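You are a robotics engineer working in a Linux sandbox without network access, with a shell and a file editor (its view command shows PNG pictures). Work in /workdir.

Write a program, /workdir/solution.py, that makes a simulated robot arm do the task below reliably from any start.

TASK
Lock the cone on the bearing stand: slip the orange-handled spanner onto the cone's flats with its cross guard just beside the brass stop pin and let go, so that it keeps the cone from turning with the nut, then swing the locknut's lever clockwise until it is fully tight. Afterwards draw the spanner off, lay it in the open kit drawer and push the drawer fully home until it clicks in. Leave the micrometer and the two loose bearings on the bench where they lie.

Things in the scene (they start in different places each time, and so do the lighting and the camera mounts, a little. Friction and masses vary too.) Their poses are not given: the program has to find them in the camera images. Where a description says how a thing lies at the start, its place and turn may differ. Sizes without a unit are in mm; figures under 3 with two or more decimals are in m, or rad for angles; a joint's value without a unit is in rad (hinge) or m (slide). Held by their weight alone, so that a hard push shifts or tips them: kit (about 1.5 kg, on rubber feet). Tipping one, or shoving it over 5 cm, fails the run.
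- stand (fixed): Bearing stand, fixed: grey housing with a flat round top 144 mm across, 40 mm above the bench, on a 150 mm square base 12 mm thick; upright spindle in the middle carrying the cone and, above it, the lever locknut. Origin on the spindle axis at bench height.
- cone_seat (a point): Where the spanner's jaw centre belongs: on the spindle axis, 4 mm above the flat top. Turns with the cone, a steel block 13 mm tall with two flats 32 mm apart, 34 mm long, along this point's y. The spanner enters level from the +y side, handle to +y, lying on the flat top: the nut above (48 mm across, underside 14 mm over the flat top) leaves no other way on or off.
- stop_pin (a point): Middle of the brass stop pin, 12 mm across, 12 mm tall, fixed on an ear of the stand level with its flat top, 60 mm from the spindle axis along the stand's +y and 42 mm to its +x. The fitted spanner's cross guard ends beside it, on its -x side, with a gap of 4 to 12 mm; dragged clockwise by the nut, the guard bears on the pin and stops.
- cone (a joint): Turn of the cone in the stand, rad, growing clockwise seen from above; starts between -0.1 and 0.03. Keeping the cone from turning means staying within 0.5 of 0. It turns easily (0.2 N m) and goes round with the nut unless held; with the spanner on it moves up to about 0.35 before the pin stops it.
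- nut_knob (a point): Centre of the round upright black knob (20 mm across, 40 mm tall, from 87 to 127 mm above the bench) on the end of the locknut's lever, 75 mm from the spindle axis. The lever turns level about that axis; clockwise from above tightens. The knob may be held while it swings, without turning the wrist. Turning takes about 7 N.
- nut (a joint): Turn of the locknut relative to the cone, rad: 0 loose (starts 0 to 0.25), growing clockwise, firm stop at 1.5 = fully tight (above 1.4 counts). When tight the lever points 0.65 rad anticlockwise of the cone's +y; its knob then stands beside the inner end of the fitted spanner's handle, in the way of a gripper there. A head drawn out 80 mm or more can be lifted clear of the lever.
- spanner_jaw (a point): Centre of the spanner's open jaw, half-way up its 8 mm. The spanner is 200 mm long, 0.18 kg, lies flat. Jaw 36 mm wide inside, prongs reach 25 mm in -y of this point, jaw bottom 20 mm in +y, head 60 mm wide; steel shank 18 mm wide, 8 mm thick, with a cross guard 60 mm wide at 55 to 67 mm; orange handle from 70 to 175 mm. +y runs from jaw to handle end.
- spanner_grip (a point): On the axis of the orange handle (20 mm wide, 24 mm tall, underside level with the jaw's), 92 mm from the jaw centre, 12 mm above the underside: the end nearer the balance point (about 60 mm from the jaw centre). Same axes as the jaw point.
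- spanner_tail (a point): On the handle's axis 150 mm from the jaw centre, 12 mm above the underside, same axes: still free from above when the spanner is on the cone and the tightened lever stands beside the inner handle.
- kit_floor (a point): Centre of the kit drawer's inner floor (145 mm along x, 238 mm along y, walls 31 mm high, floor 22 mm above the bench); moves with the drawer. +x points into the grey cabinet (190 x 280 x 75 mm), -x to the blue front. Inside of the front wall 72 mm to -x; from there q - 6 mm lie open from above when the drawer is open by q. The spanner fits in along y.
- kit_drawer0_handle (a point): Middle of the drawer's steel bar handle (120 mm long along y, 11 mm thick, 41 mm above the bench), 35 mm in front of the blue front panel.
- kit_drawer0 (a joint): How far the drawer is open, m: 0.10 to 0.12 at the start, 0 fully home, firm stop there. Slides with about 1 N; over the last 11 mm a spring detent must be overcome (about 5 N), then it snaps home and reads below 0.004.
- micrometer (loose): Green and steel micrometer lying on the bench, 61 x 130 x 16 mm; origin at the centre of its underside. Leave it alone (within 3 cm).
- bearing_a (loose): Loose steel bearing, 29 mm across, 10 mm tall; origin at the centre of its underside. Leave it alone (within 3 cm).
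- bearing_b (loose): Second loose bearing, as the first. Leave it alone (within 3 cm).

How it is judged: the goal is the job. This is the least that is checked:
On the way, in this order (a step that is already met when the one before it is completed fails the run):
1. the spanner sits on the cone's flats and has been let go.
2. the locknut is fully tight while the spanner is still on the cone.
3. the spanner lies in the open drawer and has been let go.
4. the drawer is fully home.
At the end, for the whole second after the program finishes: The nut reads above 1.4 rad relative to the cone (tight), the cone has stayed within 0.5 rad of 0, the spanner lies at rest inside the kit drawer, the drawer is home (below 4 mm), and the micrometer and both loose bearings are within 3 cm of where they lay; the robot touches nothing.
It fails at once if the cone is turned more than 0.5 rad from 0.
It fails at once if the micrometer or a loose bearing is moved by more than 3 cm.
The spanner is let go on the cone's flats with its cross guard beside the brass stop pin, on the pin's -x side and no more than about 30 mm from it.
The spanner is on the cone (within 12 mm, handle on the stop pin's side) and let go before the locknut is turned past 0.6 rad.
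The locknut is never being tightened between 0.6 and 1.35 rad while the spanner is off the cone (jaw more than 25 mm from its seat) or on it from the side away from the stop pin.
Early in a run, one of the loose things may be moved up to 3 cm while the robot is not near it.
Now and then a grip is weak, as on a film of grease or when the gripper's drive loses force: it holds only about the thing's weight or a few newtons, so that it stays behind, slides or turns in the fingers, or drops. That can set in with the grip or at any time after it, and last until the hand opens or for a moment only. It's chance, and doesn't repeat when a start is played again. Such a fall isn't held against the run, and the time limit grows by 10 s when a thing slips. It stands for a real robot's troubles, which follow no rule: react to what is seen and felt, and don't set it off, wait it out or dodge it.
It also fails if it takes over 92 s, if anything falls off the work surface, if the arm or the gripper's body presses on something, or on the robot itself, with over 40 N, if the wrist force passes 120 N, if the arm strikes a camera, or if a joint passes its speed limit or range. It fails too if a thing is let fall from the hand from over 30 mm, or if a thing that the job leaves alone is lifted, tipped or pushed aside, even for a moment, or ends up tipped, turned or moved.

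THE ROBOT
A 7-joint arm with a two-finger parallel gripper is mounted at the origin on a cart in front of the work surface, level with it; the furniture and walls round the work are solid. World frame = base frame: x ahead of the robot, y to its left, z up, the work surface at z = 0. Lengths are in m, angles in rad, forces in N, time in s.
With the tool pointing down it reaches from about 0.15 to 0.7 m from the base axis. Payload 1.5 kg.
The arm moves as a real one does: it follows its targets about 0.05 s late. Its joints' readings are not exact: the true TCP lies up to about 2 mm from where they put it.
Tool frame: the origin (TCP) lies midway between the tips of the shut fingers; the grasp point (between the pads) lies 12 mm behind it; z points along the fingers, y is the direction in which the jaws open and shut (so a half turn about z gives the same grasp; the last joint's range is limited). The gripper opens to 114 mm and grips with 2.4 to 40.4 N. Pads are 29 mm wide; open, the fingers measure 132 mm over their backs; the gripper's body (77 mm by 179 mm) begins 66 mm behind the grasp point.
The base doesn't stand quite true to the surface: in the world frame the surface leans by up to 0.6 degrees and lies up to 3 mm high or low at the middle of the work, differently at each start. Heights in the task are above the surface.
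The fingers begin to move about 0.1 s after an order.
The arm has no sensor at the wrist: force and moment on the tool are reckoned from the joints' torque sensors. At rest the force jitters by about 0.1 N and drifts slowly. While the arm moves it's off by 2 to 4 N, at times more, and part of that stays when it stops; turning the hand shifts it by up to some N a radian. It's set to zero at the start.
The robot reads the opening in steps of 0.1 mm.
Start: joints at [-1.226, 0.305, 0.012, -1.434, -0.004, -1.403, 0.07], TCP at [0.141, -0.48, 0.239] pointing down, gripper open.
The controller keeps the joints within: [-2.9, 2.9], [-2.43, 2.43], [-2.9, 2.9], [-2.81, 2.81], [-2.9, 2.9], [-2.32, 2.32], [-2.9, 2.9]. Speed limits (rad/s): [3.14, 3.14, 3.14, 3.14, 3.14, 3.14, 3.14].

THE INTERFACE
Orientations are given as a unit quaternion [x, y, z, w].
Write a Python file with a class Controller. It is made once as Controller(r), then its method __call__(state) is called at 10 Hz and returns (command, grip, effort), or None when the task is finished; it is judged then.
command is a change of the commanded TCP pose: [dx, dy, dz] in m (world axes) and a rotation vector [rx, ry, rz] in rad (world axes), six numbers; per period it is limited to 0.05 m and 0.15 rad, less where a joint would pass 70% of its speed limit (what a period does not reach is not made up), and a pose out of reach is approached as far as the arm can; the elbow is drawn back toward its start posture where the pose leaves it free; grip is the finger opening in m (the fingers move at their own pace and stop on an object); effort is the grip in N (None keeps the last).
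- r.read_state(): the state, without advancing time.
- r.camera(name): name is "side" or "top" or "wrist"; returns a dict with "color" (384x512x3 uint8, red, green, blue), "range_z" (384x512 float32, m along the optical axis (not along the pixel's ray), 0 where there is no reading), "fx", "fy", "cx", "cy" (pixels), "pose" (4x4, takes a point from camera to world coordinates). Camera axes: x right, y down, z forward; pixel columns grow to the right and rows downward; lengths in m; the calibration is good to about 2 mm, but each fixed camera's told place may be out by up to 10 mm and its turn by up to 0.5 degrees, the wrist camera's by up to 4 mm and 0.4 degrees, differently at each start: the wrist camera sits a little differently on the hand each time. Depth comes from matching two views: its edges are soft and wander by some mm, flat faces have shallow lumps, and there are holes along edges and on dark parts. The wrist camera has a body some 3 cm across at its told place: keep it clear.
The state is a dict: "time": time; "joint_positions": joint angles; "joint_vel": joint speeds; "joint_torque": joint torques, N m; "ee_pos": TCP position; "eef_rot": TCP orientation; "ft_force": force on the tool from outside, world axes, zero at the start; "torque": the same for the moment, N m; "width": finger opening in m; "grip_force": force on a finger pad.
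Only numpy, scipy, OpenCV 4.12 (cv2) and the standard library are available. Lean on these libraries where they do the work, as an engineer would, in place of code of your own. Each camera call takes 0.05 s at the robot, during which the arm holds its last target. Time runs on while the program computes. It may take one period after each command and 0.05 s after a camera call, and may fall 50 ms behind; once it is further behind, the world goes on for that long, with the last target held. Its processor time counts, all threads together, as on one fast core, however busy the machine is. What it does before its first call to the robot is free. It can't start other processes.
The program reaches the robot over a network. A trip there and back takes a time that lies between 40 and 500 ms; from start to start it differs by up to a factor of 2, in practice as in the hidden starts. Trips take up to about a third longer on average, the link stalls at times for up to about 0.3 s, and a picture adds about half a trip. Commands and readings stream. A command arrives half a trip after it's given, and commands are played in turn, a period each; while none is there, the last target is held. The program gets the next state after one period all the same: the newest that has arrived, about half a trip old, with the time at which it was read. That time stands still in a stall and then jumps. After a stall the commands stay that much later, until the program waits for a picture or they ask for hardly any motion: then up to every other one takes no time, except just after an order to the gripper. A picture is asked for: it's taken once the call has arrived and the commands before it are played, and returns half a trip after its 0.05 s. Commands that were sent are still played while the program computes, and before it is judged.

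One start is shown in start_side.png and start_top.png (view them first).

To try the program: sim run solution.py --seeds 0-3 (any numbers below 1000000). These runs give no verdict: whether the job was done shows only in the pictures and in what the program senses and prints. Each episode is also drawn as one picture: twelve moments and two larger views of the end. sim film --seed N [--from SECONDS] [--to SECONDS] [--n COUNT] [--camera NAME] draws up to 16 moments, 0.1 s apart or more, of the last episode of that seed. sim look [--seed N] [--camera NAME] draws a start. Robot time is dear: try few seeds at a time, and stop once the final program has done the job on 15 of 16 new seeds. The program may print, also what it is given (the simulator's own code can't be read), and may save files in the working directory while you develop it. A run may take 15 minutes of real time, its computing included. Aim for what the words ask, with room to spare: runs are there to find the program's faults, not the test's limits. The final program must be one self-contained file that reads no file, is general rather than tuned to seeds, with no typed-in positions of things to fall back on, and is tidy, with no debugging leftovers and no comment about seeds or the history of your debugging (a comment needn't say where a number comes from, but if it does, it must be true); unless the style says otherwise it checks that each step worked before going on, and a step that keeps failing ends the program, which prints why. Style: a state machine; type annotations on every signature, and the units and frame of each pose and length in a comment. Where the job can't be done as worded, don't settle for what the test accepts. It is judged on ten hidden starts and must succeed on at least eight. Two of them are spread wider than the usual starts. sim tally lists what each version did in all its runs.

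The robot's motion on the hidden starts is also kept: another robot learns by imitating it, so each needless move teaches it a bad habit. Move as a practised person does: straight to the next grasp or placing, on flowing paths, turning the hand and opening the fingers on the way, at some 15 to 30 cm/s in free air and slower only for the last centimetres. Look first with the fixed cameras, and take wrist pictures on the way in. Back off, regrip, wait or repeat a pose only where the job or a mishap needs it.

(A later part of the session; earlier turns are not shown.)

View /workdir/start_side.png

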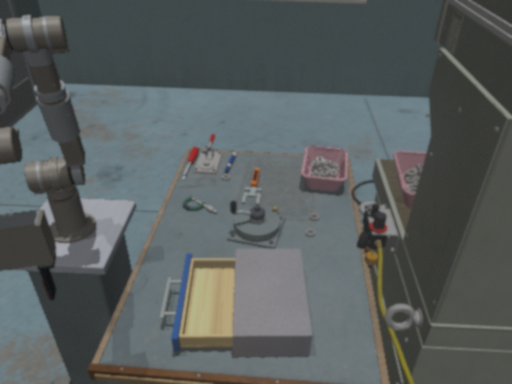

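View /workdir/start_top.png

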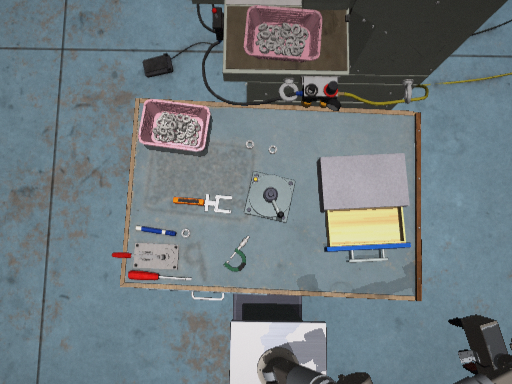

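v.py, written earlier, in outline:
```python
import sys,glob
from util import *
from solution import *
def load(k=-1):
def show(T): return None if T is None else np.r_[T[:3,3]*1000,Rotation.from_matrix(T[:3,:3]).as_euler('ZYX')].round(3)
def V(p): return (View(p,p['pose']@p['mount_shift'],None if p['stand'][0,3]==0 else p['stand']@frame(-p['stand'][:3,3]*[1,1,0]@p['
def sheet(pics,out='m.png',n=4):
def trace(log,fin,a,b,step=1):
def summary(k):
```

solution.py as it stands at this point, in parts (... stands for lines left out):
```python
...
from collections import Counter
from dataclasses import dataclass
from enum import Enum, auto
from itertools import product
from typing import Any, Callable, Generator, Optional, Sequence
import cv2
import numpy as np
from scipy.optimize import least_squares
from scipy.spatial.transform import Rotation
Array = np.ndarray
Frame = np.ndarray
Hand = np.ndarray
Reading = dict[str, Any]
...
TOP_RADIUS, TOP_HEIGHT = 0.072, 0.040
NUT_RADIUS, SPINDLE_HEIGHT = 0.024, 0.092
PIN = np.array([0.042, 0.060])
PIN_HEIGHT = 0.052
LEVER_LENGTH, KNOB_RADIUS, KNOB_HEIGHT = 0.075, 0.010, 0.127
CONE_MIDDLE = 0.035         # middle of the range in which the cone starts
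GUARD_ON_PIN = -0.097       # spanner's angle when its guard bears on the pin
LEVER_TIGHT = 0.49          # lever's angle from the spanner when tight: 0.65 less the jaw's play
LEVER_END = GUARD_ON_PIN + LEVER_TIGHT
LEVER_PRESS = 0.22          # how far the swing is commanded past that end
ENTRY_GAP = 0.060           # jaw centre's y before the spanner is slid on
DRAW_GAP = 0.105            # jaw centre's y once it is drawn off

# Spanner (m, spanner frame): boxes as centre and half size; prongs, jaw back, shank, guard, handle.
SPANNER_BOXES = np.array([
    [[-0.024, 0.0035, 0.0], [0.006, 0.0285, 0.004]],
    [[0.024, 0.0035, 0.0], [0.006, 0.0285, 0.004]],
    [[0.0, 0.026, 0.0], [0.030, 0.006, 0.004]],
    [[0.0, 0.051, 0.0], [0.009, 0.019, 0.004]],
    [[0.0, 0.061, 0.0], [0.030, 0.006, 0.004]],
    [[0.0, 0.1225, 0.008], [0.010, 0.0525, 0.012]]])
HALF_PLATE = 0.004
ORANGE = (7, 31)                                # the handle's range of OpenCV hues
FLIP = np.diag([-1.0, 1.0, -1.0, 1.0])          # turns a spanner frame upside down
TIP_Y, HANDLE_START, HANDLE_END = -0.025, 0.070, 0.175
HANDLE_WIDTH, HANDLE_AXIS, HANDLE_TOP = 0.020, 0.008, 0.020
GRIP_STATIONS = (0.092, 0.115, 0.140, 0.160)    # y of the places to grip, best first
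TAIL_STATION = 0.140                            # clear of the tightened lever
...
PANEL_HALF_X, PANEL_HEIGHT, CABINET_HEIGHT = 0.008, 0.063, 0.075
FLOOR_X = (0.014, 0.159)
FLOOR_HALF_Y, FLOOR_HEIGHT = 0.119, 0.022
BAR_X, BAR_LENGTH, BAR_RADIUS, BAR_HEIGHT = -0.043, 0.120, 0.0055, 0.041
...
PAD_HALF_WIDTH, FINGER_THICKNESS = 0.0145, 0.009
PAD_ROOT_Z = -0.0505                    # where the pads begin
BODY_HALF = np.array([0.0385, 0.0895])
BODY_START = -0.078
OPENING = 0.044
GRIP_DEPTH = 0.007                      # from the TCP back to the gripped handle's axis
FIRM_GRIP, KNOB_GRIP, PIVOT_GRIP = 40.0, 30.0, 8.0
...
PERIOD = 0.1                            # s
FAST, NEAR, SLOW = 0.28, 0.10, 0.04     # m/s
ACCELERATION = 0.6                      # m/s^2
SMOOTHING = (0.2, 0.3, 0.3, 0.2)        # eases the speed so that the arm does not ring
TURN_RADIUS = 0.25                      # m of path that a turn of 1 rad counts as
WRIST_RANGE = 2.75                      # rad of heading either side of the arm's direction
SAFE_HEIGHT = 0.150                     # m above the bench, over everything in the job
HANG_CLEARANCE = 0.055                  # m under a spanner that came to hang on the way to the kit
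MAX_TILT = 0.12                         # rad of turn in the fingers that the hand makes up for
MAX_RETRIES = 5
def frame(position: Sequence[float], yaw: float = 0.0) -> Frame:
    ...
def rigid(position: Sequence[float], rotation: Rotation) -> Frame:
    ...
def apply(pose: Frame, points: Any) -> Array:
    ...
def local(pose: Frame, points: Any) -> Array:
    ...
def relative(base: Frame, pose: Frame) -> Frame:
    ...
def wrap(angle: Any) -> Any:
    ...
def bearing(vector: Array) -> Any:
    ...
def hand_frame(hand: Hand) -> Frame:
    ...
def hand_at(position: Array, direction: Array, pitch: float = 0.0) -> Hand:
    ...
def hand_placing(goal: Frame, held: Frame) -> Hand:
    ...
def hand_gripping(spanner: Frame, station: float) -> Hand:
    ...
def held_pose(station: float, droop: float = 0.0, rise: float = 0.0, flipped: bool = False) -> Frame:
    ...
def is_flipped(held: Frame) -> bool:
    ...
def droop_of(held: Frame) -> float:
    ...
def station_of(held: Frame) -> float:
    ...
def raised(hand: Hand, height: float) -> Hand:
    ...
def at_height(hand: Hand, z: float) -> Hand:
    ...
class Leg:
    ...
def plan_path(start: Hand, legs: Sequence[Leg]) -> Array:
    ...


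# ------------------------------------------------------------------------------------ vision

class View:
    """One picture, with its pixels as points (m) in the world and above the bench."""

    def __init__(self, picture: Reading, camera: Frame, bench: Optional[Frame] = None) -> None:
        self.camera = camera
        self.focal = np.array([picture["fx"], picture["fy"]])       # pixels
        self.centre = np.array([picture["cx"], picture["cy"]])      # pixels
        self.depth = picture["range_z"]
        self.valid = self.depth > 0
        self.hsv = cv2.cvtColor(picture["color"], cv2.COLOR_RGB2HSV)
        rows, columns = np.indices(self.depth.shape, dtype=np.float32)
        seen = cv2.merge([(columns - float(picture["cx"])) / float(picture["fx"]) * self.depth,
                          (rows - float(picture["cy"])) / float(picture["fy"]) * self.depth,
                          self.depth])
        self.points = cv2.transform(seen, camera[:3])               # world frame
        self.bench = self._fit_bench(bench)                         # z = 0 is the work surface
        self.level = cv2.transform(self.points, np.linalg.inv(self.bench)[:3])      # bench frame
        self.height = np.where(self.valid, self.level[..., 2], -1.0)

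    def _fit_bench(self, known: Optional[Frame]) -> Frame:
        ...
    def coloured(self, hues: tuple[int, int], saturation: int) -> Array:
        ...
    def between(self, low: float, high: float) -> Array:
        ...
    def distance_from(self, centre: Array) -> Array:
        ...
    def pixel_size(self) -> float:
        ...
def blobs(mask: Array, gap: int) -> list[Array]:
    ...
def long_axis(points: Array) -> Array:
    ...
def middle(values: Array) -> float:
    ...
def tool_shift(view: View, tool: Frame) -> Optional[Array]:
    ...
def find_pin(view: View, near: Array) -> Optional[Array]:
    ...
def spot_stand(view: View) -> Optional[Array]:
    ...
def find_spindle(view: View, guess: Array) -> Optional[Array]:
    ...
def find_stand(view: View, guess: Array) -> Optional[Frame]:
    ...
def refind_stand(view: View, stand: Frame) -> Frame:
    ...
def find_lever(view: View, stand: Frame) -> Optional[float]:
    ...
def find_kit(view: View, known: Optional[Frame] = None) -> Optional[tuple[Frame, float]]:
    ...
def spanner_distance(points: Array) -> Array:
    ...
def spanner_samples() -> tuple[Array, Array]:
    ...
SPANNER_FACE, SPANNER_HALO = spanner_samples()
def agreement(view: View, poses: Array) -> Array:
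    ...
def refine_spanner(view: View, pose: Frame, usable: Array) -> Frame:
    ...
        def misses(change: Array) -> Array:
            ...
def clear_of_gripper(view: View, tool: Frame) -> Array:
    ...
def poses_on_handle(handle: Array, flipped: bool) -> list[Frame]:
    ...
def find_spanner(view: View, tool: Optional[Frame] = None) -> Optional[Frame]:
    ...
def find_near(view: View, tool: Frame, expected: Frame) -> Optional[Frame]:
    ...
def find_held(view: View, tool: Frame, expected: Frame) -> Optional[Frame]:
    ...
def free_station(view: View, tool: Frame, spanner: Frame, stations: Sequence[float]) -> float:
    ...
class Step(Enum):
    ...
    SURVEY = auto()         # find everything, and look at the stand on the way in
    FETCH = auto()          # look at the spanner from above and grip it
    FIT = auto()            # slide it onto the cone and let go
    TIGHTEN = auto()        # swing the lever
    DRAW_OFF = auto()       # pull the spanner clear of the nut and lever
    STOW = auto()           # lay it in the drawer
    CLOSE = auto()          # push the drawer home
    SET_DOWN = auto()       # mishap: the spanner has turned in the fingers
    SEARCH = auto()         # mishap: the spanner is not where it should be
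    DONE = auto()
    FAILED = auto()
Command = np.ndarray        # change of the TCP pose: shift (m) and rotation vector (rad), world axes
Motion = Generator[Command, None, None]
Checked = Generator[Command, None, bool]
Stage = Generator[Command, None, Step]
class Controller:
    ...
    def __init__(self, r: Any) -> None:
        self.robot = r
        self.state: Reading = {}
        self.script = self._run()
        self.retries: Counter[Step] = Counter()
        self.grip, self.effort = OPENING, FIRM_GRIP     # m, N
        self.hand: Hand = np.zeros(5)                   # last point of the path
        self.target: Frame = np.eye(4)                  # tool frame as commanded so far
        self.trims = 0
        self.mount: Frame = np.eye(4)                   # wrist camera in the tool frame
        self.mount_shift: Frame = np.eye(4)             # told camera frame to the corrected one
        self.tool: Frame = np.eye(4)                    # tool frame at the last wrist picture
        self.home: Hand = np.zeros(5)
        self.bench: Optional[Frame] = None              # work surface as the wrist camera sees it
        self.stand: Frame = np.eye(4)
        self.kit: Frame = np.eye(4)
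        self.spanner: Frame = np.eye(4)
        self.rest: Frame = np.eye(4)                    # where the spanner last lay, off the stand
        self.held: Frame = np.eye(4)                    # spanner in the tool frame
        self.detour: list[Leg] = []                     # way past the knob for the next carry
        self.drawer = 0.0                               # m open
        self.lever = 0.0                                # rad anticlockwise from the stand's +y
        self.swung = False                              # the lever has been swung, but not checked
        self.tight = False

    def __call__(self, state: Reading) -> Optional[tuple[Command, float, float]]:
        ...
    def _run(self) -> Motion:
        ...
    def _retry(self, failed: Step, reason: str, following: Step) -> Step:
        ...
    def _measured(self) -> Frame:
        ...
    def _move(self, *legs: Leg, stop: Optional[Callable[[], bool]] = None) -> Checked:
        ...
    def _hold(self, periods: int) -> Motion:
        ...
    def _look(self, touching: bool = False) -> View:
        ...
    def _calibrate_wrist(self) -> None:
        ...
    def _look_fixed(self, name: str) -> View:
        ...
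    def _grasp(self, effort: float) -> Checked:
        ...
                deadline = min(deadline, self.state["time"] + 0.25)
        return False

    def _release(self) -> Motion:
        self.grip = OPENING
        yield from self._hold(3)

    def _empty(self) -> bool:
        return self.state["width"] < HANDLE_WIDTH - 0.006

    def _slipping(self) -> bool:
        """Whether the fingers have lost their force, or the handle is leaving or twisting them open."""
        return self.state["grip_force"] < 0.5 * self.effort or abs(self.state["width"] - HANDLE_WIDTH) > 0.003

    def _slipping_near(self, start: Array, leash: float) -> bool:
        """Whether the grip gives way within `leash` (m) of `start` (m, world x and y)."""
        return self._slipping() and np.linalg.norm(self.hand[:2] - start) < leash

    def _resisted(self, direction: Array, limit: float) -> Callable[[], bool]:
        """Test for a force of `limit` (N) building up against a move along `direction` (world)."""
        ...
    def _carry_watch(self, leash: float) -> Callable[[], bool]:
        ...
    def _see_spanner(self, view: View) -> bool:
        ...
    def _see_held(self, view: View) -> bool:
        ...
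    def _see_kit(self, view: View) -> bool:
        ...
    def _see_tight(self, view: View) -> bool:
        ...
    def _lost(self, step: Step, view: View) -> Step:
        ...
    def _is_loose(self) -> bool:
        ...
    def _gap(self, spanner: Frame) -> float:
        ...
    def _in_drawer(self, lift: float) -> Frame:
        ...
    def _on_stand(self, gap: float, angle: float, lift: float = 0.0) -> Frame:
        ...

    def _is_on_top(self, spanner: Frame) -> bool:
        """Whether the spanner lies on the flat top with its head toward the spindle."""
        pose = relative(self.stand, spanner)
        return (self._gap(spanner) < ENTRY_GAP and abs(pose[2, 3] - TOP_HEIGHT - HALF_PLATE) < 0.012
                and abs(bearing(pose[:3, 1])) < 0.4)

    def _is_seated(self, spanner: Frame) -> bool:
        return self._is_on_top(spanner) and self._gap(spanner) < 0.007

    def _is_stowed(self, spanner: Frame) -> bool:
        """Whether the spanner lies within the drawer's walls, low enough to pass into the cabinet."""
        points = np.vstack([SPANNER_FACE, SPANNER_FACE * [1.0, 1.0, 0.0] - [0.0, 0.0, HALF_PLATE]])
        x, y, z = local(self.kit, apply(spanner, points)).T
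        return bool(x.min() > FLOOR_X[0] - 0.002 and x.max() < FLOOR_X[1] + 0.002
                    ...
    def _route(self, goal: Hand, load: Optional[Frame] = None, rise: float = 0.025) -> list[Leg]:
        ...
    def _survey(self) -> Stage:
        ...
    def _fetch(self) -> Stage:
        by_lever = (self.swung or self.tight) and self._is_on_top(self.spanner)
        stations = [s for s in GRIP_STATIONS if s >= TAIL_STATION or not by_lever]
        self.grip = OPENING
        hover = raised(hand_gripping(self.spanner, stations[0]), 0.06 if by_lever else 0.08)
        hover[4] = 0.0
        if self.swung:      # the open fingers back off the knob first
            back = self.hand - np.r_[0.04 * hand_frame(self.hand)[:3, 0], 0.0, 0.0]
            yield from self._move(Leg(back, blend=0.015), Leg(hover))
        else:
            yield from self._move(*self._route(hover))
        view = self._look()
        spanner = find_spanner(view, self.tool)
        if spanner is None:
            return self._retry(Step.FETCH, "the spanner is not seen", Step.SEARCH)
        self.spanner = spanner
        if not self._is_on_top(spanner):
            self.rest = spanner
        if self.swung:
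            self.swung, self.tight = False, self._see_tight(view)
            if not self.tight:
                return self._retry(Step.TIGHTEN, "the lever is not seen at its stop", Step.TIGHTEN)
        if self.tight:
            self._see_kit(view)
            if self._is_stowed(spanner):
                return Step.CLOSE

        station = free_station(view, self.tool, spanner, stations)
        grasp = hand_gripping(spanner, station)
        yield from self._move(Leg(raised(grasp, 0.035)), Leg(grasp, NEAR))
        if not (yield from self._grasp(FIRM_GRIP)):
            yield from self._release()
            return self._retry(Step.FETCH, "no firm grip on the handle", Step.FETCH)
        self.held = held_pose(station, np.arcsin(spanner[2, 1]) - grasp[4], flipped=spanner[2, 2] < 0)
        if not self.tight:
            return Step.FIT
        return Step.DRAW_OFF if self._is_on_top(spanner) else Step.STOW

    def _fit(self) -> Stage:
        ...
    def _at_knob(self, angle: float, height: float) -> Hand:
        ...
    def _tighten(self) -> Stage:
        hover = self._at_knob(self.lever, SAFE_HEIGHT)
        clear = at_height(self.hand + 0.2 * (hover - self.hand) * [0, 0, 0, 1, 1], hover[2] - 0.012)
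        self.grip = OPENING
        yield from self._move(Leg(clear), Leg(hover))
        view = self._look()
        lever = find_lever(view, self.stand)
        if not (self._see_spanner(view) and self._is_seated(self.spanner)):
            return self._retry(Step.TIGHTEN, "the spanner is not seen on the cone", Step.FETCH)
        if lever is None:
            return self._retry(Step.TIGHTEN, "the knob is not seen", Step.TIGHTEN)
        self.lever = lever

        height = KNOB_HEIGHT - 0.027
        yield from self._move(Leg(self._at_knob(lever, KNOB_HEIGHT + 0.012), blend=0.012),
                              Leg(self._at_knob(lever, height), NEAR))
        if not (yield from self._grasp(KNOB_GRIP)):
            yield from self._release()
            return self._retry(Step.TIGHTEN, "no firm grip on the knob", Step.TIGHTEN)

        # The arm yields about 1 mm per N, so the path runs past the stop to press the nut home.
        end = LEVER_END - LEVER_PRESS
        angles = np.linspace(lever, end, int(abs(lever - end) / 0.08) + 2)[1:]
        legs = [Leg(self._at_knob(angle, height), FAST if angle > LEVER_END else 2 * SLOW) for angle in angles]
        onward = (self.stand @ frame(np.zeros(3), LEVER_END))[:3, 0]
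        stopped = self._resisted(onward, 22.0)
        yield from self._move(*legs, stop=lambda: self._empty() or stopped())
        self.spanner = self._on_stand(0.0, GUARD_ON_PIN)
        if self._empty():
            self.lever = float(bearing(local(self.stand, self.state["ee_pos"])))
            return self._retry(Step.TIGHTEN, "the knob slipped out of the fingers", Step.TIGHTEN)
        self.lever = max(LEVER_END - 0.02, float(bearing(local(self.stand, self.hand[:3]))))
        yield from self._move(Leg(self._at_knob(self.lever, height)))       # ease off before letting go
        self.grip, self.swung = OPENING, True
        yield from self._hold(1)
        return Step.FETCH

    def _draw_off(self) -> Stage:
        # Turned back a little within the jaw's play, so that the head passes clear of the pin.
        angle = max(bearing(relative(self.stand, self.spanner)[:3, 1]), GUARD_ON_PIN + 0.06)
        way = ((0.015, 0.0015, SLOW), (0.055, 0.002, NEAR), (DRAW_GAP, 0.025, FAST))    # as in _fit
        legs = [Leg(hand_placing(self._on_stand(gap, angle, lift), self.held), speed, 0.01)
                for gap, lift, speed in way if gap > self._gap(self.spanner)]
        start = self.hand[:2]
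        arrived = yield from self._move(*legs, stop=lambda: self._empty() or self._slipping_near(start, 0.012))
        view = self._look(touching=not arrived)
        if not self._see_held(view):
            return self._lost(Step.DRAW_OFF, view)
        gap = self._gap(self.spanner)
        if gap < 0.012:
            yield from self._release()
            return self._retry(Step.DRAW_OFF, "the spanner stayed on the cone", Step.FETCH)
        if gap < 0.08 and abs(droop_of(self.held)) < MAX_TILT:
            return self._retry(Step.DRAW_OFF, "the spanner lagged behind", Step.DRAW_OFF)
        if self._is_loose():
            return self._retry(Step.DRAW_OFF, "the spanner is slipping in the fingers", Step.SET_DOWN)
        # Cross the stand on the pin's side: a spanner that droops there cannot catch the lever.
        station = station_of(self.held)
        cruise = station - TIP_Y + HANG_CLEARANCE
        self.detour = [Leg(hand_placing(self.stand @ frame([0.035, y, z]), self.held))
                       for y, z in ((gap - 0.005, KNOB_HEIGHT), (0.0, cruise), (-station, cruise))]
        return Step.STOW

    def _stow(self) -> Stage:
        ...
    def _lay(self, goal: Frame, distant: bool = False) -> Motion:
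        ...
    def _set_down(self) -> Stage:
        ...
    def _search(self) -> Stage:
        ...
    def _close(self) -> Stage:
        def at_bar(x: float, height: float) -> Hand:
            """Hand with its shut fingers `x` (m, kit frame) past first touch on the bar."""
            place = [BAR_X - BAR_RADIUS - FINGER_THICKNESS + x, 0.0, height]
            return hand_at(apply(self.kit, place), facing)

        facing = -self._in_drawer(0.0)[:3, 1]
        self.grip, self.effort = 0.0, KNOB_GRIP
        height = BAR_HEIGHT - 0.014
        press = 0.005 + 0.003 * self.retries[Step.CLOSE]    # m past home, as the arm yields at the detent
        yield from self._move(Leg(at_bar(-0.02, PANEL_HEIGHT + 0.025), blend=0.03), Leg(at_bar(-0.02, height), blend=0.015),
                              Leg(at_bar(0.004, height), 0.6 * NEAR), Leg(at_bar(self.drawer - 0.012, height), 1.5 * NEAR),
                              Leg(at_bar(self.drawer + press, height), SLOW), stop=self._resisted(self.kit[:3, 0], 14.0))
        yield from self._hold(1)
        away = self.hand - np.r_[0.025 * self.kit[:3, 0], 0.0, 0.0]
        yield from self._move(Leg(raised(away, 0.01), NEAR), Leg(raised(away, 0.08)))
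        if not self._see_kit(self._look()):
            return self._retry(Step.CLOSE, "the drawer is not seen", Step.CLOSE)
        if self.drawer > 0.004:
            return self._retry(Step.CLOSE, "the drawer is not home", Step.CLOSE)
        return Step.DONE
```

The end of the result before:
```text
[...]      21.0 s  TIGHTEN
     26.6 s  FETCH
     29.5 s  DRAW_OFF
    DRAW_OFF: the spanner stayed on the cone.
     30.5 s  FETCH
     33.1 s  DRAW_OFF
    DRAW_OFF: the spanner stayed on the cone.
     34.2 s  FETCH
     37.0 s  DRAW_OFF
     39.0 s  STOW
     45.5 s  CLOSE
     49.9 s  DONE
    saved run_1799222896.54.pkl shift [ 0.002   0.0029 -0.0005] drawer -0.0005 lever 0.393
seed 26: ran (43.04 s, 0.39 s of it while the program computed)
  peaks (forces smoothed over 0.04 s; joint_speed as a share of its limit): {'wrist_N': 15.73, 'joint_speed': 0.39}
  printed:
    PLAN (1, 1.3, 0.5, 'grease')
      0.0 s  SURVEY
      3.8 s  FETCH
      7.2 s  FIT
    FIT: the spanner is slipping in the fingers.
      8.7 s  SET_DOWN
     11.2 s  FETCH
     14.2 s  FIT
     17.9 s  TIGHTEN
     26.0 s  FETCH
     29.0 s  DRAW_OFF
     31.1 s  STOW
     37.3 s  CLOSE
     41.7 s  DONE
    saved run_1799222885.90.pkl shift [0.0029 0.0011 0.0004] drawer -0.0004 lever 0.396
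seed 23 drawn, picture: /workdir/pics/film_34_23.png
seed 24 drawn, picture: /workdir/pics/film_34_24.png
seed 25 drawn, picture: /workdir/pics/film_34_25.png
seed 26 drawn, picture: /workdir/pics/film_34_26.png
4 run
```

```bash
cd /workdir; python -c "
from v import *
log,pics,fin=load('2880.59'); trace(log,fin,22.4,23.5); print()
log,pics,fin=load('2896.54'); trace(log,fin,29.3,30.3); trace(log,fin,33,34); trace(log,fin,17,21,3); print()
log,pics,fin=load('2871.38'); 
for st,h,*_ in log:
    if np.abs(st['joint_vel']).max()>1.3: print(round(st['time'],1),h,st['joint_positions'].round(2),st['joint_vel'].round(2))
print(show(fin['stand'])); trace(log,fin,17,21,3); summary('2871.38')
log,pics,fin=load('2885.90'); trace(log,fin,7.2,11.3,2)
"
```

```text
22.45 [ 13.9 138.9  45.1] [ 14.1 138.2  43.8] F [-1.1  2.2  0.4] w 38.7/0 g 0.0 
22.54 [ 13.9 138.9  45.1] [ 14.  138.2  43.7] F [-0.8  2.2  0.7] w 29.0/0 g 0.0 
22.64 [ 13.7 139.3  45.1] [ 13.3 138.2  43.6] F [-2.3  1.4 -0.2] w 19.8/0 g 40.0 
22.74 [ 13.1 140.4  45.2] [ 13.5 138.2  43.5] F [-1.5  1.3 -0.1] w 19.9/0 g 39.9 
22.85 [ 13.1 140.4  45.2] [ 13.5 138.2  43.3] F [-1.5  2.  -1.2] w 20.0/0 g 10.0 
22.95 [ 13.1 140.4  45.2] [ 13.5 138.2  43.1] F [-0.9  1.9  0. ] w 20.0/0 g 5.9 
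23.04 [ 13.1 140.4  45.2] [ 13.4 138.3  42.8] F [-0.9  1.5  0.5] w 20.0/0 g 5.8 
23.15 [ 13.1 140.4  45.2] [ 13.3 138.6  42.4] F [0.2 1.2 0.5] w 20.0/44 g 5.8 

29.31 [ 13.4 138.6  44.8] [ 13.9 138.2  44.6] F [-1.5  1.   1.2] w 33.6/0 g 0.0 
29.40 [ 13.4 138.6  44.8] [ 13.8 138.1  44.6] F [-1.3  0.5  1. ] w 23.5/0 g 0.0 
29.51 [ 13.2 139.   44.9] [ 13.9 138.1  44.6] F [-1.2  0.5  1.6] w 19.9/0 g 39.9 
29.61 [ 12.7 140.2  45. ] [ 13.9 138.1  44.6] F [-1.4  0.4  1.7] w 19.9/0 g 39.9 
29.71 [ 12.7 140.2  45. ] [ 13.8 138.1  44.5] F [-1.7  0.1  2.1] w 20.0/0 g 10.1 
29.80 [ 12.7 140.2  45. ] [ 13.7 138.1  44.4] F [-1.2 -1.   2.6] w 20.0/0 g 9.4 
29.90 [ 12.7 140.2  45. ] [ 13.7 138.1  44.2] F [-1.8  0.2  2.8] w 20.0/0 g 9.4 
30.01 [ 12.7 140.2  45. ] [ 13.7 138.1  44.1] F [-1.6 -0.1  2.5] w 20.0/44 g 9.4 
30.27 [ 12.7 140.2  45. ] [ 13.5 138.1  44.1] F [-1.2 -0.1  1.5] w 20.0/44 g 9.4 
33.07 [ 13.3 138.9  44.8] [ 13.4 139.6  44.7] F [-1.5  0.2  2.4] w 27.1/0 g 0.0 
33.15 [ 13.1 139.2  44.8] [ 14.  139.6  44.7] F [-0.   0.6  1.3] w 19.8/0 g 40.0 
33.26 [ 12.6 140.4  44.9] [ 13.9 139.6  44.7] F [-0.8  0.8  1.8] w 19.8/0 g 39.9 
33.37 [ 12.6 140.4  44.9] [ 13.8 139.6  44.7] F [-1.   0.3  2.1] w 20.0/0 g 8.7 
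33.46 [ 12.6 140.4  44.9] [ 13.8 139.5  44.5] F [-0.9 -0.5  1.6] w 20.0/0 g 7.1 
33.57 [ 12.6 140.4  44.9] [ 13.8 139.4  44.3] F [-0.6  0.   1.4] w 20.0/0 g 7.0 
33.66 [ 12.6 140.4  44.9] [ 13.8 139.3  44.3] F [-0.6  0.6  1.6] w 20.1/44 g 7.0 
33.98 [ 12.6 140.4  44.9] [ 13.5 139.3  44.3] F [-0.3  1.2  1.6] w 20.1/44 g 7.0 
17.24 [-48.7  56.9 100. ] [-60.3  31.7 100.5] F [-2.5 -5.2  2.2] w 59.9/0 g 30.0 
17.54 [-32.2  67.7 100. ] [-45.2  49.3 100.2] F [-5.  -4.6  3.6] w 66.4/0 g 30.0 
17.84 [-23.6  71.1 100. ] [-32.3  59.1  99.4] F [-6.2 -4.6  3.3] w 71.0/0 g 30.0 
18.14 [-17.  73. 100.] [-25.6  65.5  99.4] F [-6.  -3.9  3.2] w 66.5/0 g 30.0 
18.44 [-13.1  73.8 100. ] [-19.7  68.6  99.3] F [-8.7 -2.8  2.7] w 65.0/0 g 30.0 
18.74 [-13.8  73.6 100. ] [-17.3  69.7  98.9] F [-6.3 -2.   4. ] w 65.1/0 g 30.0 
19.03 [-21.8  71.4 100. ] [-17.6  72.   97.8] F [-6.  -2.5  5.6] w 64.1/0 g 30.0 
19.34 [-27.2  69.9 100. ] [-26.7  76.2  98.1] F [-5.8  0.9  4.7] w 48.1/0 g 30.0 
19.64 [-27.3  70.4 100. ] [-31.6  77.3  98.4] F [-11.5   3.8   7.1] w 38.1/44 g 5.1 
19.94 [-27.   88.5 100.1] [-26.6  77.3  98.6] F [-2.   0.4 -0.1] w 41.0/44 g 0.0 
20.23 [-10.8 121.3 102.1] [-25.3  95.6 101.1] F [-0.7 -0.9  1.2] w 44.0/44 g 0.0 
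20.54 [ 11.  137.3 104.7] [ -3.  130.1 103.4] F [-0.9 -0.   0.2] w 44.0/44 g 0.0 
20.83 [ 13.1 139.5 105.5] [ 12.7 141.9 104.8] F [-0.5  0.1  0.8] w 44.0/44 g 0.0 cpu 0.05

25.4 [ 0.7113  0.2979  0.1415 -1.7604 -0.003 ] [ 0.43  1.14  0.22 -0.29 -0.2  -1.72  2.27] [ 0.07  0.66  0.38  1.96 -0.5  -1.27 -0.33]
[633.821  78.247   4.138  -0.19    0.     -0.002]
17.29 [-63.3  40.1 100. ] [-69.7  11.6  98.9] F [-1.3 -6.1 -1.9] w 32.0/0 g 2.4 
17.58 [-47.9  57.7 100. ] [-60.1  32.1  98.7] F [-2.6 -5.6 -1.3] w 40.3/0 g 2.4 
17.86 [-31.7  67.9 100. ] [-46.4  48.4  98.5] F [-5.6 -4.7 -0.6] w 45.1/0 g 2.4 
18.18 [-23.4  71.2 100. ] [-37.   59.7  98.2] F [-5.6 -5.  -1.1] w 41.7/0 g 2.4 
18.49 [-16.9  73.  100. ] [-29.4  65.3  98.2] F [-5.5 -5.5 -0.5] w 38.1/0 g 2.4 
18.79 [-13.1  73.8 100. ] [-24.2  70.1  98.2] F [-5.3 -4.3  1.4] w 31.3/0 g 2.4 
19.09 [-13.8  73.6 100. ] [-20.5  70.3  98.1] F [-6.6 -4.4  0.2] w 34.3/0 g 2.4 
19.39 [-21.8  71.4 100. ] [-19.7  72.3  97. ] F [-5.1 -3.5  1.4] w 35.6/0 g 2.4 
19.69 [-27.2  69.9 100. ] [-27.7  75.2  96.8] F [-3.8 -1.8  3.1] w 20.1/0 g 2.7 
19.98 [-27.3  70.4 100. ] [-28.6  74.7  97.8] F [0.5 1.  0.5] w 19.9/44 g 2.4 
20.29 [-27.   88.6 100. ] [-26.3  67.5  99.1] F [-1.4  0.   0.4] w 30.8/44 g 0.0 
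20.59 [-10.7 121.5 102. ] [-26.   85.3 102.5] F [-1.7 -0.6 -0.3] w 44.0/44 g 0.0 
20.88 [ 11.3 137.5 104.7] [-14.4 125.2 102.7] F [-0.3 -0.7 -0.2] w 44.0/44 g 0.0 
== stand [633.821  78.247   4.138  -0.19    0.     -0.002] kit [ 518.1   -191.171    4.659   -0.031    0.       0.   ]
2 4.1 err [-3.7 -1.6  2.8] free None lev 1.964 q None
3 5.9 err [ 0.4 -1.  -0.7] free (array([-146.487,  130.479,    2.89 ,   -0.056,   -0.002,    0.002]), 'ag 0.94', '') lev None q None
4 9.6 err [ 0.8 -0.6  0.5] held (array([-1.277, 60.079, 61.52 ,  0.037, -0.004,  0.002]), 'ag 0.74', 'droop -0.000 st 91') lev None q None
5 11.5 err [ 0.6 -1.  -0.6] held (array([ 0.131, -0.975, 44.466,  0.028, -0.002,  0.   ]), 'ag 0.63', 'droop -0.000 st 92') lev 0.323 q None
6 14.6 err [ 0.3 -1.1  0.3] free (array([ 0.466, -0.567, 43.424,  0.031,  0.003, -0.003]), 'ag 0.81', '') lev 1.962 q None
7 21.4 err [-0.3  2.   0. ] free (array([ 0.743, -0.94 , 44.079, -0.09 , -0.002, -0.   ]), 'ag 0.84', '') lev 0.389 q None
8 24.8 err [-1.6  3.1 -0.9] held (array([  0.907, 109.533,  68.26 ,  -0.034,  -0.   ,   0.004]), 'ag 0.85', 'droop 0.001 st 139') lev None q None
9 28.0 err [-1.1 -0.5 -2. ] held (array([ -85.09 , -351.323,  221.871,    0.16 ,   -0.004,    0.001]), 'ag 0.84', 'droop 0.002 st 139') lev None q (array([ 411.911, -187.016,    4.338,   -0.029]), 106.5)
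10 31.1 err [-1.2 -0.4 -1.7] free (array([ -92.772, -367.358,   25.989,    0.157,   -0.001,    0.003]), 'ag 0.96', '') lev None q (array([ 412.1  , -187.263,    4.541,   -0.025]), 105.3)
11 35.4 err [-1.2 -1.2 -1.2] free (array([ -75.491, -198.893,   59.108,    0.175,    0.009,   -3.139]), 'ag 0.50', '') lev None q (array([ 518.097, -191.172,    4.651,   -0.031]), -0.4)
7.38 [ 13.3 227.6  14. ] [ 12.6 228.8   3.9] F [ 1.4 -0.3 -1. ] w 19.8/0 g 40.0 
7.58 [ 12.4 223.5  37.3] [ 11.5 229.1   7.9] F [ 1.3  0.9 -4.9] w 19.8/0 g 40.0 
7.79 [  8.5 206.8  58.1] [ 11.5 227.1  35. ] F [ 0.5  1.1 -3.1] w 19.8/0 g 40.0 
7.99 [  2.6 180.9  60.4] [ 11.  209.7  60. ] F [-0.   1.5 -2.7] w 19.8/0 g 40.0 
8.19 [ -2.2 159.7  60.7] [  3.3 182.1  62.7] F [ 1.2  0.6 -3.5] w 20.0/0 g 40.0 
8.38 [ -3.8 152.5  60.9] [  1.6 164.2  64.1] F [ 0.3  3.4 -0.9] w 20.2/0 g 40.0 
8.58 [ -1.6 160.8  64.2] [ -1.3 160.8  63.7] F [0.7 5.1 2.6] w 19.8/0 g 39.8 cpu 0.13
9.04 [ -1.7 160.8  73.4] [ -2.7 159.9  64.8] F [ 2.2  5.1 -0.2] w 20.0/0 g 8.0 
9.24 [ -1.7 160.8  96.7] [ -6.  152.9  69.1] F [ 1.3  2.2 -4. ] w 20.0/0 g 8.0 
9.43 [ -0.5 165.7 118.1] [ -5.2 149.2  90.9] F [-0.4  2.3 -3.9] w 20.0/0 g 8.0 
9.64 [  3.7 182.1 113.9] [ -3.5 150.5 115.4] F [-0.4 -0.  -1.9] w 20.0/0 g 8.0 
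9.83 [  7.4 196.8  94.6] [  1.5 173.7 116. ] F [ 0.4 -0.2 -2. ] w 20.0/0 g 8.0 
10.03 [  9.3 204.3  73.4] [  4.5 188.6  97.8] F [ 1.7 -0.  -1.7] w 20.0/0 g 8.0 
10.22 [ 10.6 211.6  51. ] [  9.9 199.   77.8] F [ 1.2  0.2 -1.8] w 20.0/0 g 8.0 
10.44 [ 12.  219.8  25.6] [ 10.1 201.1  50. ] F [ 1.8  1.1 -1.6] w 20.0/0 g 8.0 
10.64 [ 12.4 221.8   9. ] [ 10.4 213.2  22.4] F [ 1.7  0.1 -0.9] w 20.0/0 g 8.0 
10.83 [ 12.4 222.    5.7] [ 10.  216.5  10. ] F [-2.7  1.7 13.9] w 20.0/0 g 8.0 
11.04 [ 12.4 222.    5.7] [ 10.  216.5   8.8] F [-4.3  2.2 14.9] w 20.0/44 g 8.0 
11.23 [ 12.4 222.    6.2] [  8.8 214.5   3.1] F [-0.1 -0.2 -1.5] w 31.3/44 g 0.0
```

```bash
cd /workdir; python - <<'E'
s=open('solution.py').read()
def rep(a,b):
    global s
    assert s.count(a)==1,a
    s=s.replace(a,b)
def between(a,b,new):
    global s
    i=s.index(a); j=s.index(b,i); s=s[:i]+new+s[j:]
between("        # Cross the stand on the pin's side","        return Step.STOW\n",'''        # Up past the knob, then across on the pin's side, where a drooping spanner cannot catch the lever.
        station = station_of(self.held)
        cruise = station - TIP_Y + HANG_CLEARANCE
        jaws = (([0.012, gap, SAFE_HEIGHT], 0.025), ([0.035, 0.0, cruise], 0.04),
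                ([0.035, -station, cruise], 0.04))      # jaw centre (m, stand frame), blend (m)
        self.detour = [Leg(hand_placing(self.stand @ frame(jaw), self.held), FAST, blend) for jaw, blend in jaws]
''')
rep("""        yield from self._move(*legs, stop=lambda: self._empty() or stopped())
        self.spanner = self._on_stand(0.0, GUARD_ON_PIN)
        if self._empty():
            self.lever = float(bearing(local(self.stand, self.state["ee_pos"])))
            return self._retry(Step.TIGHTEN, "the knob slipped out of the fingers", Step.TIGHTEN)
""","""        yield from self._move(*legs, stop=lambda: self._knob_loose() or stopped())
        self.spanner = self._on_stand(0.0, GUARD_ON_PIN)
        if self._knob_loose():
            self.lever = float(bearing(local(self.stand, self.state["ee_pos"])))
            yield from self._release()
            return self._retry(Step.TIGHTEN, "the grip on the knob gave way", Step.TIGHTEN)
""")
rep('''    def _empty(self) -> bool:
        return self.state["width"] < HANDLE_WIDTH - 0.006
''','''    def _empty(self) -> bool:
        """Whether the fingers have shut on nothing."""
        return self.state["width"] < HANDLE_WIDTH - 0.006

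    def _knob_loose(self) -> bool:
        """Whether the knob has slid out of the fingers or is forcing them open."""
        return abs(self.state["width"] - 2 * KNOB_RADIUS) > 0.006
''')
rep("# lever's angle from the spanner when tight: 0.65 less the jaw's play","# lever's angle from the spanner when tight, the jaw's play taken up")
rep("""        yield from self._move(Leg(at_bar(-0.02, PANEL_HEIGHT + 0.025), blend=0.03), Leg(at_bar(-0.02, height), blend=0.015),
                              Leg(at_bar(0.004, height), 0.6 * NEAR), Leg(at_bar(self.drawer - 0.012, height), 1.5 * NEAR),
                              Leg(at_bar(self.drawer + press, height), SLOW), stop=self._resisted(self.kit[:3, 0], 14.0))
""","""        legs = [Leg(at_bar(-0.02, PANEL_HEIGHT + 0.025), blend=0.03),
                Leg(at_bar(-0.02, height), blend=0.015),
                Leg(at_bar(0.004, height), 0.6 * NEAR),
                Leg(at_bar(max(self.drawer - 0.012, 0.004), height), 1.5 * NEAR),
                Leg(at_bar(self.drawer + press, height), SLOW)]
        yield from self._move(*legs, stop=self._resisted(self.kit[:3, 0], 14.0))
""")
rep('''with its shut fingers `x` (m, kit frame) past first touch on the bar."""''','''with its shut fingers `x` past first touch on the bar, at `height` (m, kit frame)."""''')
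rep("(DRAW_GAP, 0.025, FAST))    # as in _fit","\n               (DRAW_GAP, 0.025, FAST))     # gap (m), lift (m), speed (m/s)")
s=s.replace("(0.055, 0.002, NEAR), \n","(0.055, 0.002, NEAR),\n")
rep("        self.trims = 0\n","        self.trims = 0                                  # times it has been trimmed to the readings\n")
rep("        self.home: Hand = np.zeros(5)\n","        self.home: Hand = np.zeros(5)                   # where the hand started\n")
rep("        self.stand: Frame = np.eye(4)\n","        self.stand: Frame = np.eye(4)                   # the things, in the world, as last seen\n")
docs={'_survey':"Find the things in the top picture, then measure the stand from the wrist on the way in.",
'_fetch':"Look at the spanner from above and grip it. After a swing, that picture also checks the nut.",
'_fit':"Bring the spanner before the cone, line it up in one picture with the pin, and slide it on.",
'_tighten':"Check that the spanner stayed on the cone, then take the knob and swing it to the stop.",
'_draw_off':"Pull the spanner off the cone and check that it came along.",
'_stow':"Carry the spanner to the drawer, lay it in and check that it lies inside.",
'_set_down':"Put a slipping spanner back where it lay, to grip it afresh.",
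'_search':"Look for a lost spanner from higher up, then with the fixed cameras.",
'_close':"Push the drawer home by its bar handle, back off and check that it is shut."}
for k,d in docs.items(): rep(f"    def {k}(self) -> Stage:\n",f'    def {k}(self) -> Stage:\n        """{d}"""\n')
rep("    def _is_seated(self, spanner: Frame) -> bool:\n",'    def _is_seated(self, spanner: Frame) -> bool:\n        """Whether the spanner\'s jaw is fully on the cone\'s flats."""\n')
rep("        height = KNOB_HEIGHT - 0.027\n","        height = KNOB_HEIGHT - 0.027        # m, TCP above the bench\n")
rep("        height = BAR_HEIGHT - 0.014\n","        height = BAR_HEIGHT - 0.014                         # m, TCP above the bench\n")
rep("        self.held = held_pose(station, np.arcsin(spanner[2, 1]) - grasp[4], flipped=spanner[2, 2] < 0)","        self.held = held_pose(station, np.arcsin(spanner[2, 1]) - grasp[4], flipped=bool(spanner[2, 2] < 0))")
rep("""    def __init__(self, picture: Reading, camera: Frame, bench: Optional[Frame] = None) -> None:
        self.camera = camera
""","""    def __init__(self, picture: Reading, camera: Frame, bench: Optional[Frame] = None) -> None:
        self.camera = camera                                        # camera frame in the world
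""")
open('solution.py','w').write(s)
E
awk 'length>120' solution.py; python - <<'E'
import ast,re
s=open('/workdir/solution.py').read(); t=ast.parse(s)
for n in ast.walk(t):
    if isinstance(n,ast.FunctionDef):
        if n.returns is None or any(a.annotation is None and a.arg!='self' for a in n.args.args): print('ann',n.name)
        if len(re.findall(r'\b'+n.name+r'\b',s))<2 and not n.name.startswith('__'): print('unused',n.name)
for c in set(re.findall(r'\b[A-Z][A-Z_]{2,}\b',s)):
    if len(re.findall(r'\b'+c+r'\b',s))<2: print('const',c)
E
sed -n '1,100p' solution.py; sim run solution.py --seeds 100-107
```

```text
const ZYX
const CC_STAT_AREA
const INTER_NEAREST
"""Lock the cone on the bearing stand, then put the spanner away and shut the kit drawer.

Units: m, rad, N, s. A `Frame` is a 4x4 matrix taking points from a thing's own frame to the
world (robot base) frame, unless its comment says otherwise. The frames of the things are:
  stand    origin on the spindle axis at bench height, z up, +y the side the spanner enters from;
  spanner  origin at the jaw centre, +y toward the handle's end, z out of its upper face;
  kit      origin under the middle of the drawer's front panel at bench height, z up,
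           +x into the cabinet;
  tool     origin at the TCP, z along the fingers, y across the jaws, +x the wrist camera's side.
A `Hand` is [x, y, z, heading, pitch] in the world frame: the TCP, the direction of the tool's x
axis about the vertical, and how far that axis dips below level. The hand takes the spanner with
its head toward the tool's +x, where the wrist camera can see it.
"""
from collections import Counter
from dataclasses import dataclass
from enum import Enum, auto
from itertools import product
from typing import Any, Callable, Generator, Optional, Sequence

import cv2
import numpy as np
from scipy.optimize import least_squares
from scipy.spatial.transform import Rotation

Array = np.ndarray
Frame = np.ndarray
Hand = np.ndarray
Reading = dict[str, Any]

# Stand (m and rad, stand frame; angles anticlockwise from +y).
TOP_RADIUS, TOP_HEIGHT = 0.072, 0.040
NUT_RADIUS, SPINDLE_HEIGHT = 0.024, 0.092
PIN = np.array([0.042, 0.060])
PIN_HEIGHT = 0.052
LEVER_LENGTH, KNOB_RADIUS, KNOB_HEIGHT = 0.075, 0.010, 0.127
CONE_MIDDLE = 0.035         # middle of the range in which the cone starts
GUARD_ON_PIN = -0.097       # spanner's angle when its guard bears on the pin
LEVER_TIGHT = 0.49          # lever's angle from the spanner when tight, the jaw's play taken up
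LEVER_END = GUARD_ON_PIN + LEVER_TIGHT
LEVER_PRESS = 0.22          # how far the swing is commanded past that end
ENTRY_GAP = 0.060           # jaw centre's y before the spanner is slid on
DRAW_GAP = 0.105            # jaw centre's y once it is drawn off

# Spanner (m, spanner frame): boxes as centre and half size; prongs, jaw back, shank, guard, handle.
SPANNER_BOXES = np.array([
    [[-0.024, 0.0035, 0.0], [0.006, 0.0285, 0.004]],
    [[0.024, 0.0035, 0.0], [0.006, 0.0285, 0.004]],
    [[0.0, 0.026, 0.0], [0.030, 0.006, 0.004]],
    [[0.0, 0.051, 0.0], [0.009, 0.019, 0.004]],
    [[0.0, 0.061, 0.0], [0.030, 0.006, 0.004]],
    [[0.0, 0.1225, 0.008], [0.010, 0.0525, 0.012]]])
HALF_PLATE = 0.004
ORANGE = (7, 31)                                # the handle's range of OpenCV hues
FLIP = np.diag([-1.0, 1.0, -1.0, 1.0])          # turns a spanner frame upside down
TIP_Y, HANDLE_START, HANDLE_END = -0.025, 0.070, 0.175
HANDLE_WIDTH, HANDLE_AXIS, HANDLE_TOP = 0.020, 0.008, 0.020
GRIP_STATIONS = (0.092, 0.115, 0.140, 0.160)    # y of the places to grip, best first
TAIL_STATION = 0.140                            # clear of the tightened lever

# Kit (m, kit frame).
PANEL_HALF_X, PANEL_HEIGHT, CABINET_HEIGHT = 0.008, 0.063, 0.075
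FLOOR_X = (0.014, 0.159)
FLOOR_HALF_Y, FLOOR_HEIGHT = 0.119, 0.022
BAR_X, BAR_LENGTH, BAR_RADIUS, BAR_HEIGHT = -0.043, 0.120, 0.0055, 0.041

# Gripper (m, tool frame) and its grips (N).
PAD_HALF_WIDTH, FINGER_THICKNESS = 0.0145, 0.009
PAD_ROOT_Z = -0.0505                    # where the pads begin
BODY_HALF = np.array([0.0385, 0.0895])
BODY_START = -0.078
OPENING = 0.044
GRIP_DEPTH = 0.007                      # from the TCP back to the gripped handle's axis
FIRM_GRIP, KNOB_GRIP, PIVOT_GRIP = 40.0, 30.0, 8.0

# Motion.
PERIOD = 0.1                            # s
FAST, NEAR, SLOW = 0.28, 0.10, 0.04     # m/s
ACCELERATION = 0.6                      # m/s^2
SMOOTHING = (0.2, 0.3, 0.3, 0.2)        # eases the speed so that the arm does not ring
TURN_RADIUS = 0.25                      # m of path that a turn of 1 rad counts as
WRIST_RANGE = 2.75                      # rad of heading either side of the arm's direction
SAFE_HEIGHT = 0.150                     # m above the bench, over everything in the job
HANG_CLEARANCE = 0.055                  # m under a spanner that came to hang on the way to the kit
MAX_TILT = 0.12                         # rad of turn in the fingers that the hand makes up for
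MAX_RETRIES = 5


# ------------------------------------------------------------------------------------ geometry

def frame(position: Sequence[float], yaw: float = 0.0) -> Frame:
    """Frame at `position` (m), turned by `yaw` (rad) about z."""
    result = np.eye(4)
    result[:2, :2] = [[np.cos(yaw), -np.sin(yaw)], [np.sin(yaw), np.cos(yaw)]]
    result[:3, 3] = position
    return result


def rigid(position: Sequence[float], rotation: Rotation) -> Frame:
    """Frame at `position` (m) with the given rotation."""
    result = frame(position)
seed 100: ran (36.14 s, 0.16 s of it while the program computed)
  peaks (forces smoothed over 0.04 s; joint_speed as a share of its limit): {'wrist_N': 16.52, 'joint_speed': 0.42}
  printed:
      0.0 s  SURVEY
      3.7 s  FETCH
      7.1 s  FIT
     10.8 s  TIGHTEN
     18.9 s  FETCH
     21.9 s  DRAW_OFF
     23.8 s  STOW
     30.4 s  CLOSE
     34.8 s  DONE
seed 101: ran (37.29 s, 0.1 s of it while the program computed)
  peaks (forces smoothed over 0.04 s; joint_speed as a share of its limit): {'wrist_N': 16.32, 'joint_speed': 0.4}
  printed:
      0.0 s  SURVEY
      4.2 s  FETCH
      7.7 s  FIT
     11.9 s  TIGHTEN
     19.9 s  FETCH
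     22.8 s  DRAW_OFF
     24.6 s  STOW
     31.5 s  CLOSE
     36.0 s  DONE
seed 102: ran (36.73 s, 0.1 s of it while the program computed)
  peaks (forces smoothed over 0.04 s; joint_speed as a share of its limit): {'wrist_N': 16.03, 'joint_speed': 0.4}
  printed:
      0.0 s  SURVEY
      3.6 s  FETCH
      7.5 s  FIT
     11.6 s  TIGHTEN
     19.8 s  FETCH
     22.7 s  DRAW_OFF
     24.7 s  STOW
     31.0 s  CLOSE
     35.4 s  DONE
seed 103: ran (36.61 s, 0.11 s of it while the program computed)
  peaks (forces smoothed over 0.04 s; joint_speed as a share of its limit): {'wrist_N': 15.42, 'joint_speed': 0.39}
  printed:
      0.0 s  SURVEY
      4.0 s  FETCH
      7.5 s  FIT
     11.4 s  TIGHTEN
     19.6 s  FETCH
     22.6 s  DRAW_OFF
     24.5 s  STOW
     31.0 s  CLOSE
     35.3 s  DONE
seed 104: ran (36.06 s, 0.06 s of it while the program computed)
  peaks (forces smoothed over 0.04 s; joint_speed as a share of its limit): {'wrist_N': 17.02, 'joint_speed': 0.43}
  printed:
      0.0 s  SURVEY
      3.5 s  FETCH
      6.9 s  FIT
     10.9 s  TIGHTEN
     18.9 s  FETCH
     22.0 s  DRAW_OFF
     24.0 s  STOW
     30.4 s  CLOSE
     34.7 s  DONE
seed 105: ran (36.92 s, 0.05 s of it while the program computed)
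  peaks (forces smoothed over 0.04 s; joint_speed as a share of its limit): {'wrist_N': 16.55, 'joint_speed': 0.46}
  printed:
      0.0 s  SURVEY
      4.1 s  FETCH
      7.3 s  FIT
     11.1 s  TIGHTEN
     19.6 s  FETCH
     22.6 s  DRAW_OFF
     24.7 s  STOW
     31.3 s  CLOSE
     35.6 s  DONE
seed 106: ran (37.08 s, 0.06 s of it while the program computed)
  peaks (forces smoothed over 0.04 s; joint_speed as a share of its limit): {'wrist_N': 14.97, 'joint_speed': 0.4}
  printed:
      0.0 s  SURVEY
      3.7 s  FETCH
      7.5 s  FIT
     11.8 s  TIGHTEN
     20.1 s  FETCH
     23.1 s  DRAW_OFF
     24.9 s  STOW
     31.4 s  CLOSE
     35.8 s  DONE
seed 107: ran (41.63 s, 0.06 s of it while the program computed)
  peaks (forces smoothed over 0.04 s; joint_speed as a share of its limit): {'wrist_N': 16.29, 'joint_speed': 0.4}
  printed:
      0.0 s  SURVEY
      3.8 s  FETCH
      7.3 s  FIT
    FIT: the spanner is slipping in the fingers.
      8.0 s  SET_DOWN
      8.8 s  FETCH
     11.6 s  FIT
     15.5 s  TIGHTEN
     23.9 s  FETCH
     26.9 s  DRAW_OFF
     29.0 s  STOW
     35.8 s  CLOSE
     40.3 s  DONE
seed 100 drawn, picture: /workdir/pics/film_42_100.png
seed 101 drawn, picture: /workdir/pics/film_42_101.png
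seed 102 drawn, picture: /workdir/pics/film_42_102.png
seed 103 drawn, picture: /workdir/pics/film_42_103.png
seed 104 drawn, picture: /workdir/pics/film_42_104.png
seed 105 drawn, picture: /workdir/pics/film_42_105.png
seed 106 drawn, picture: /workdir/pics/film_42_106.png
seed 107 drawn, picture: /workdir/pics/film_42_107.png
8 run
```

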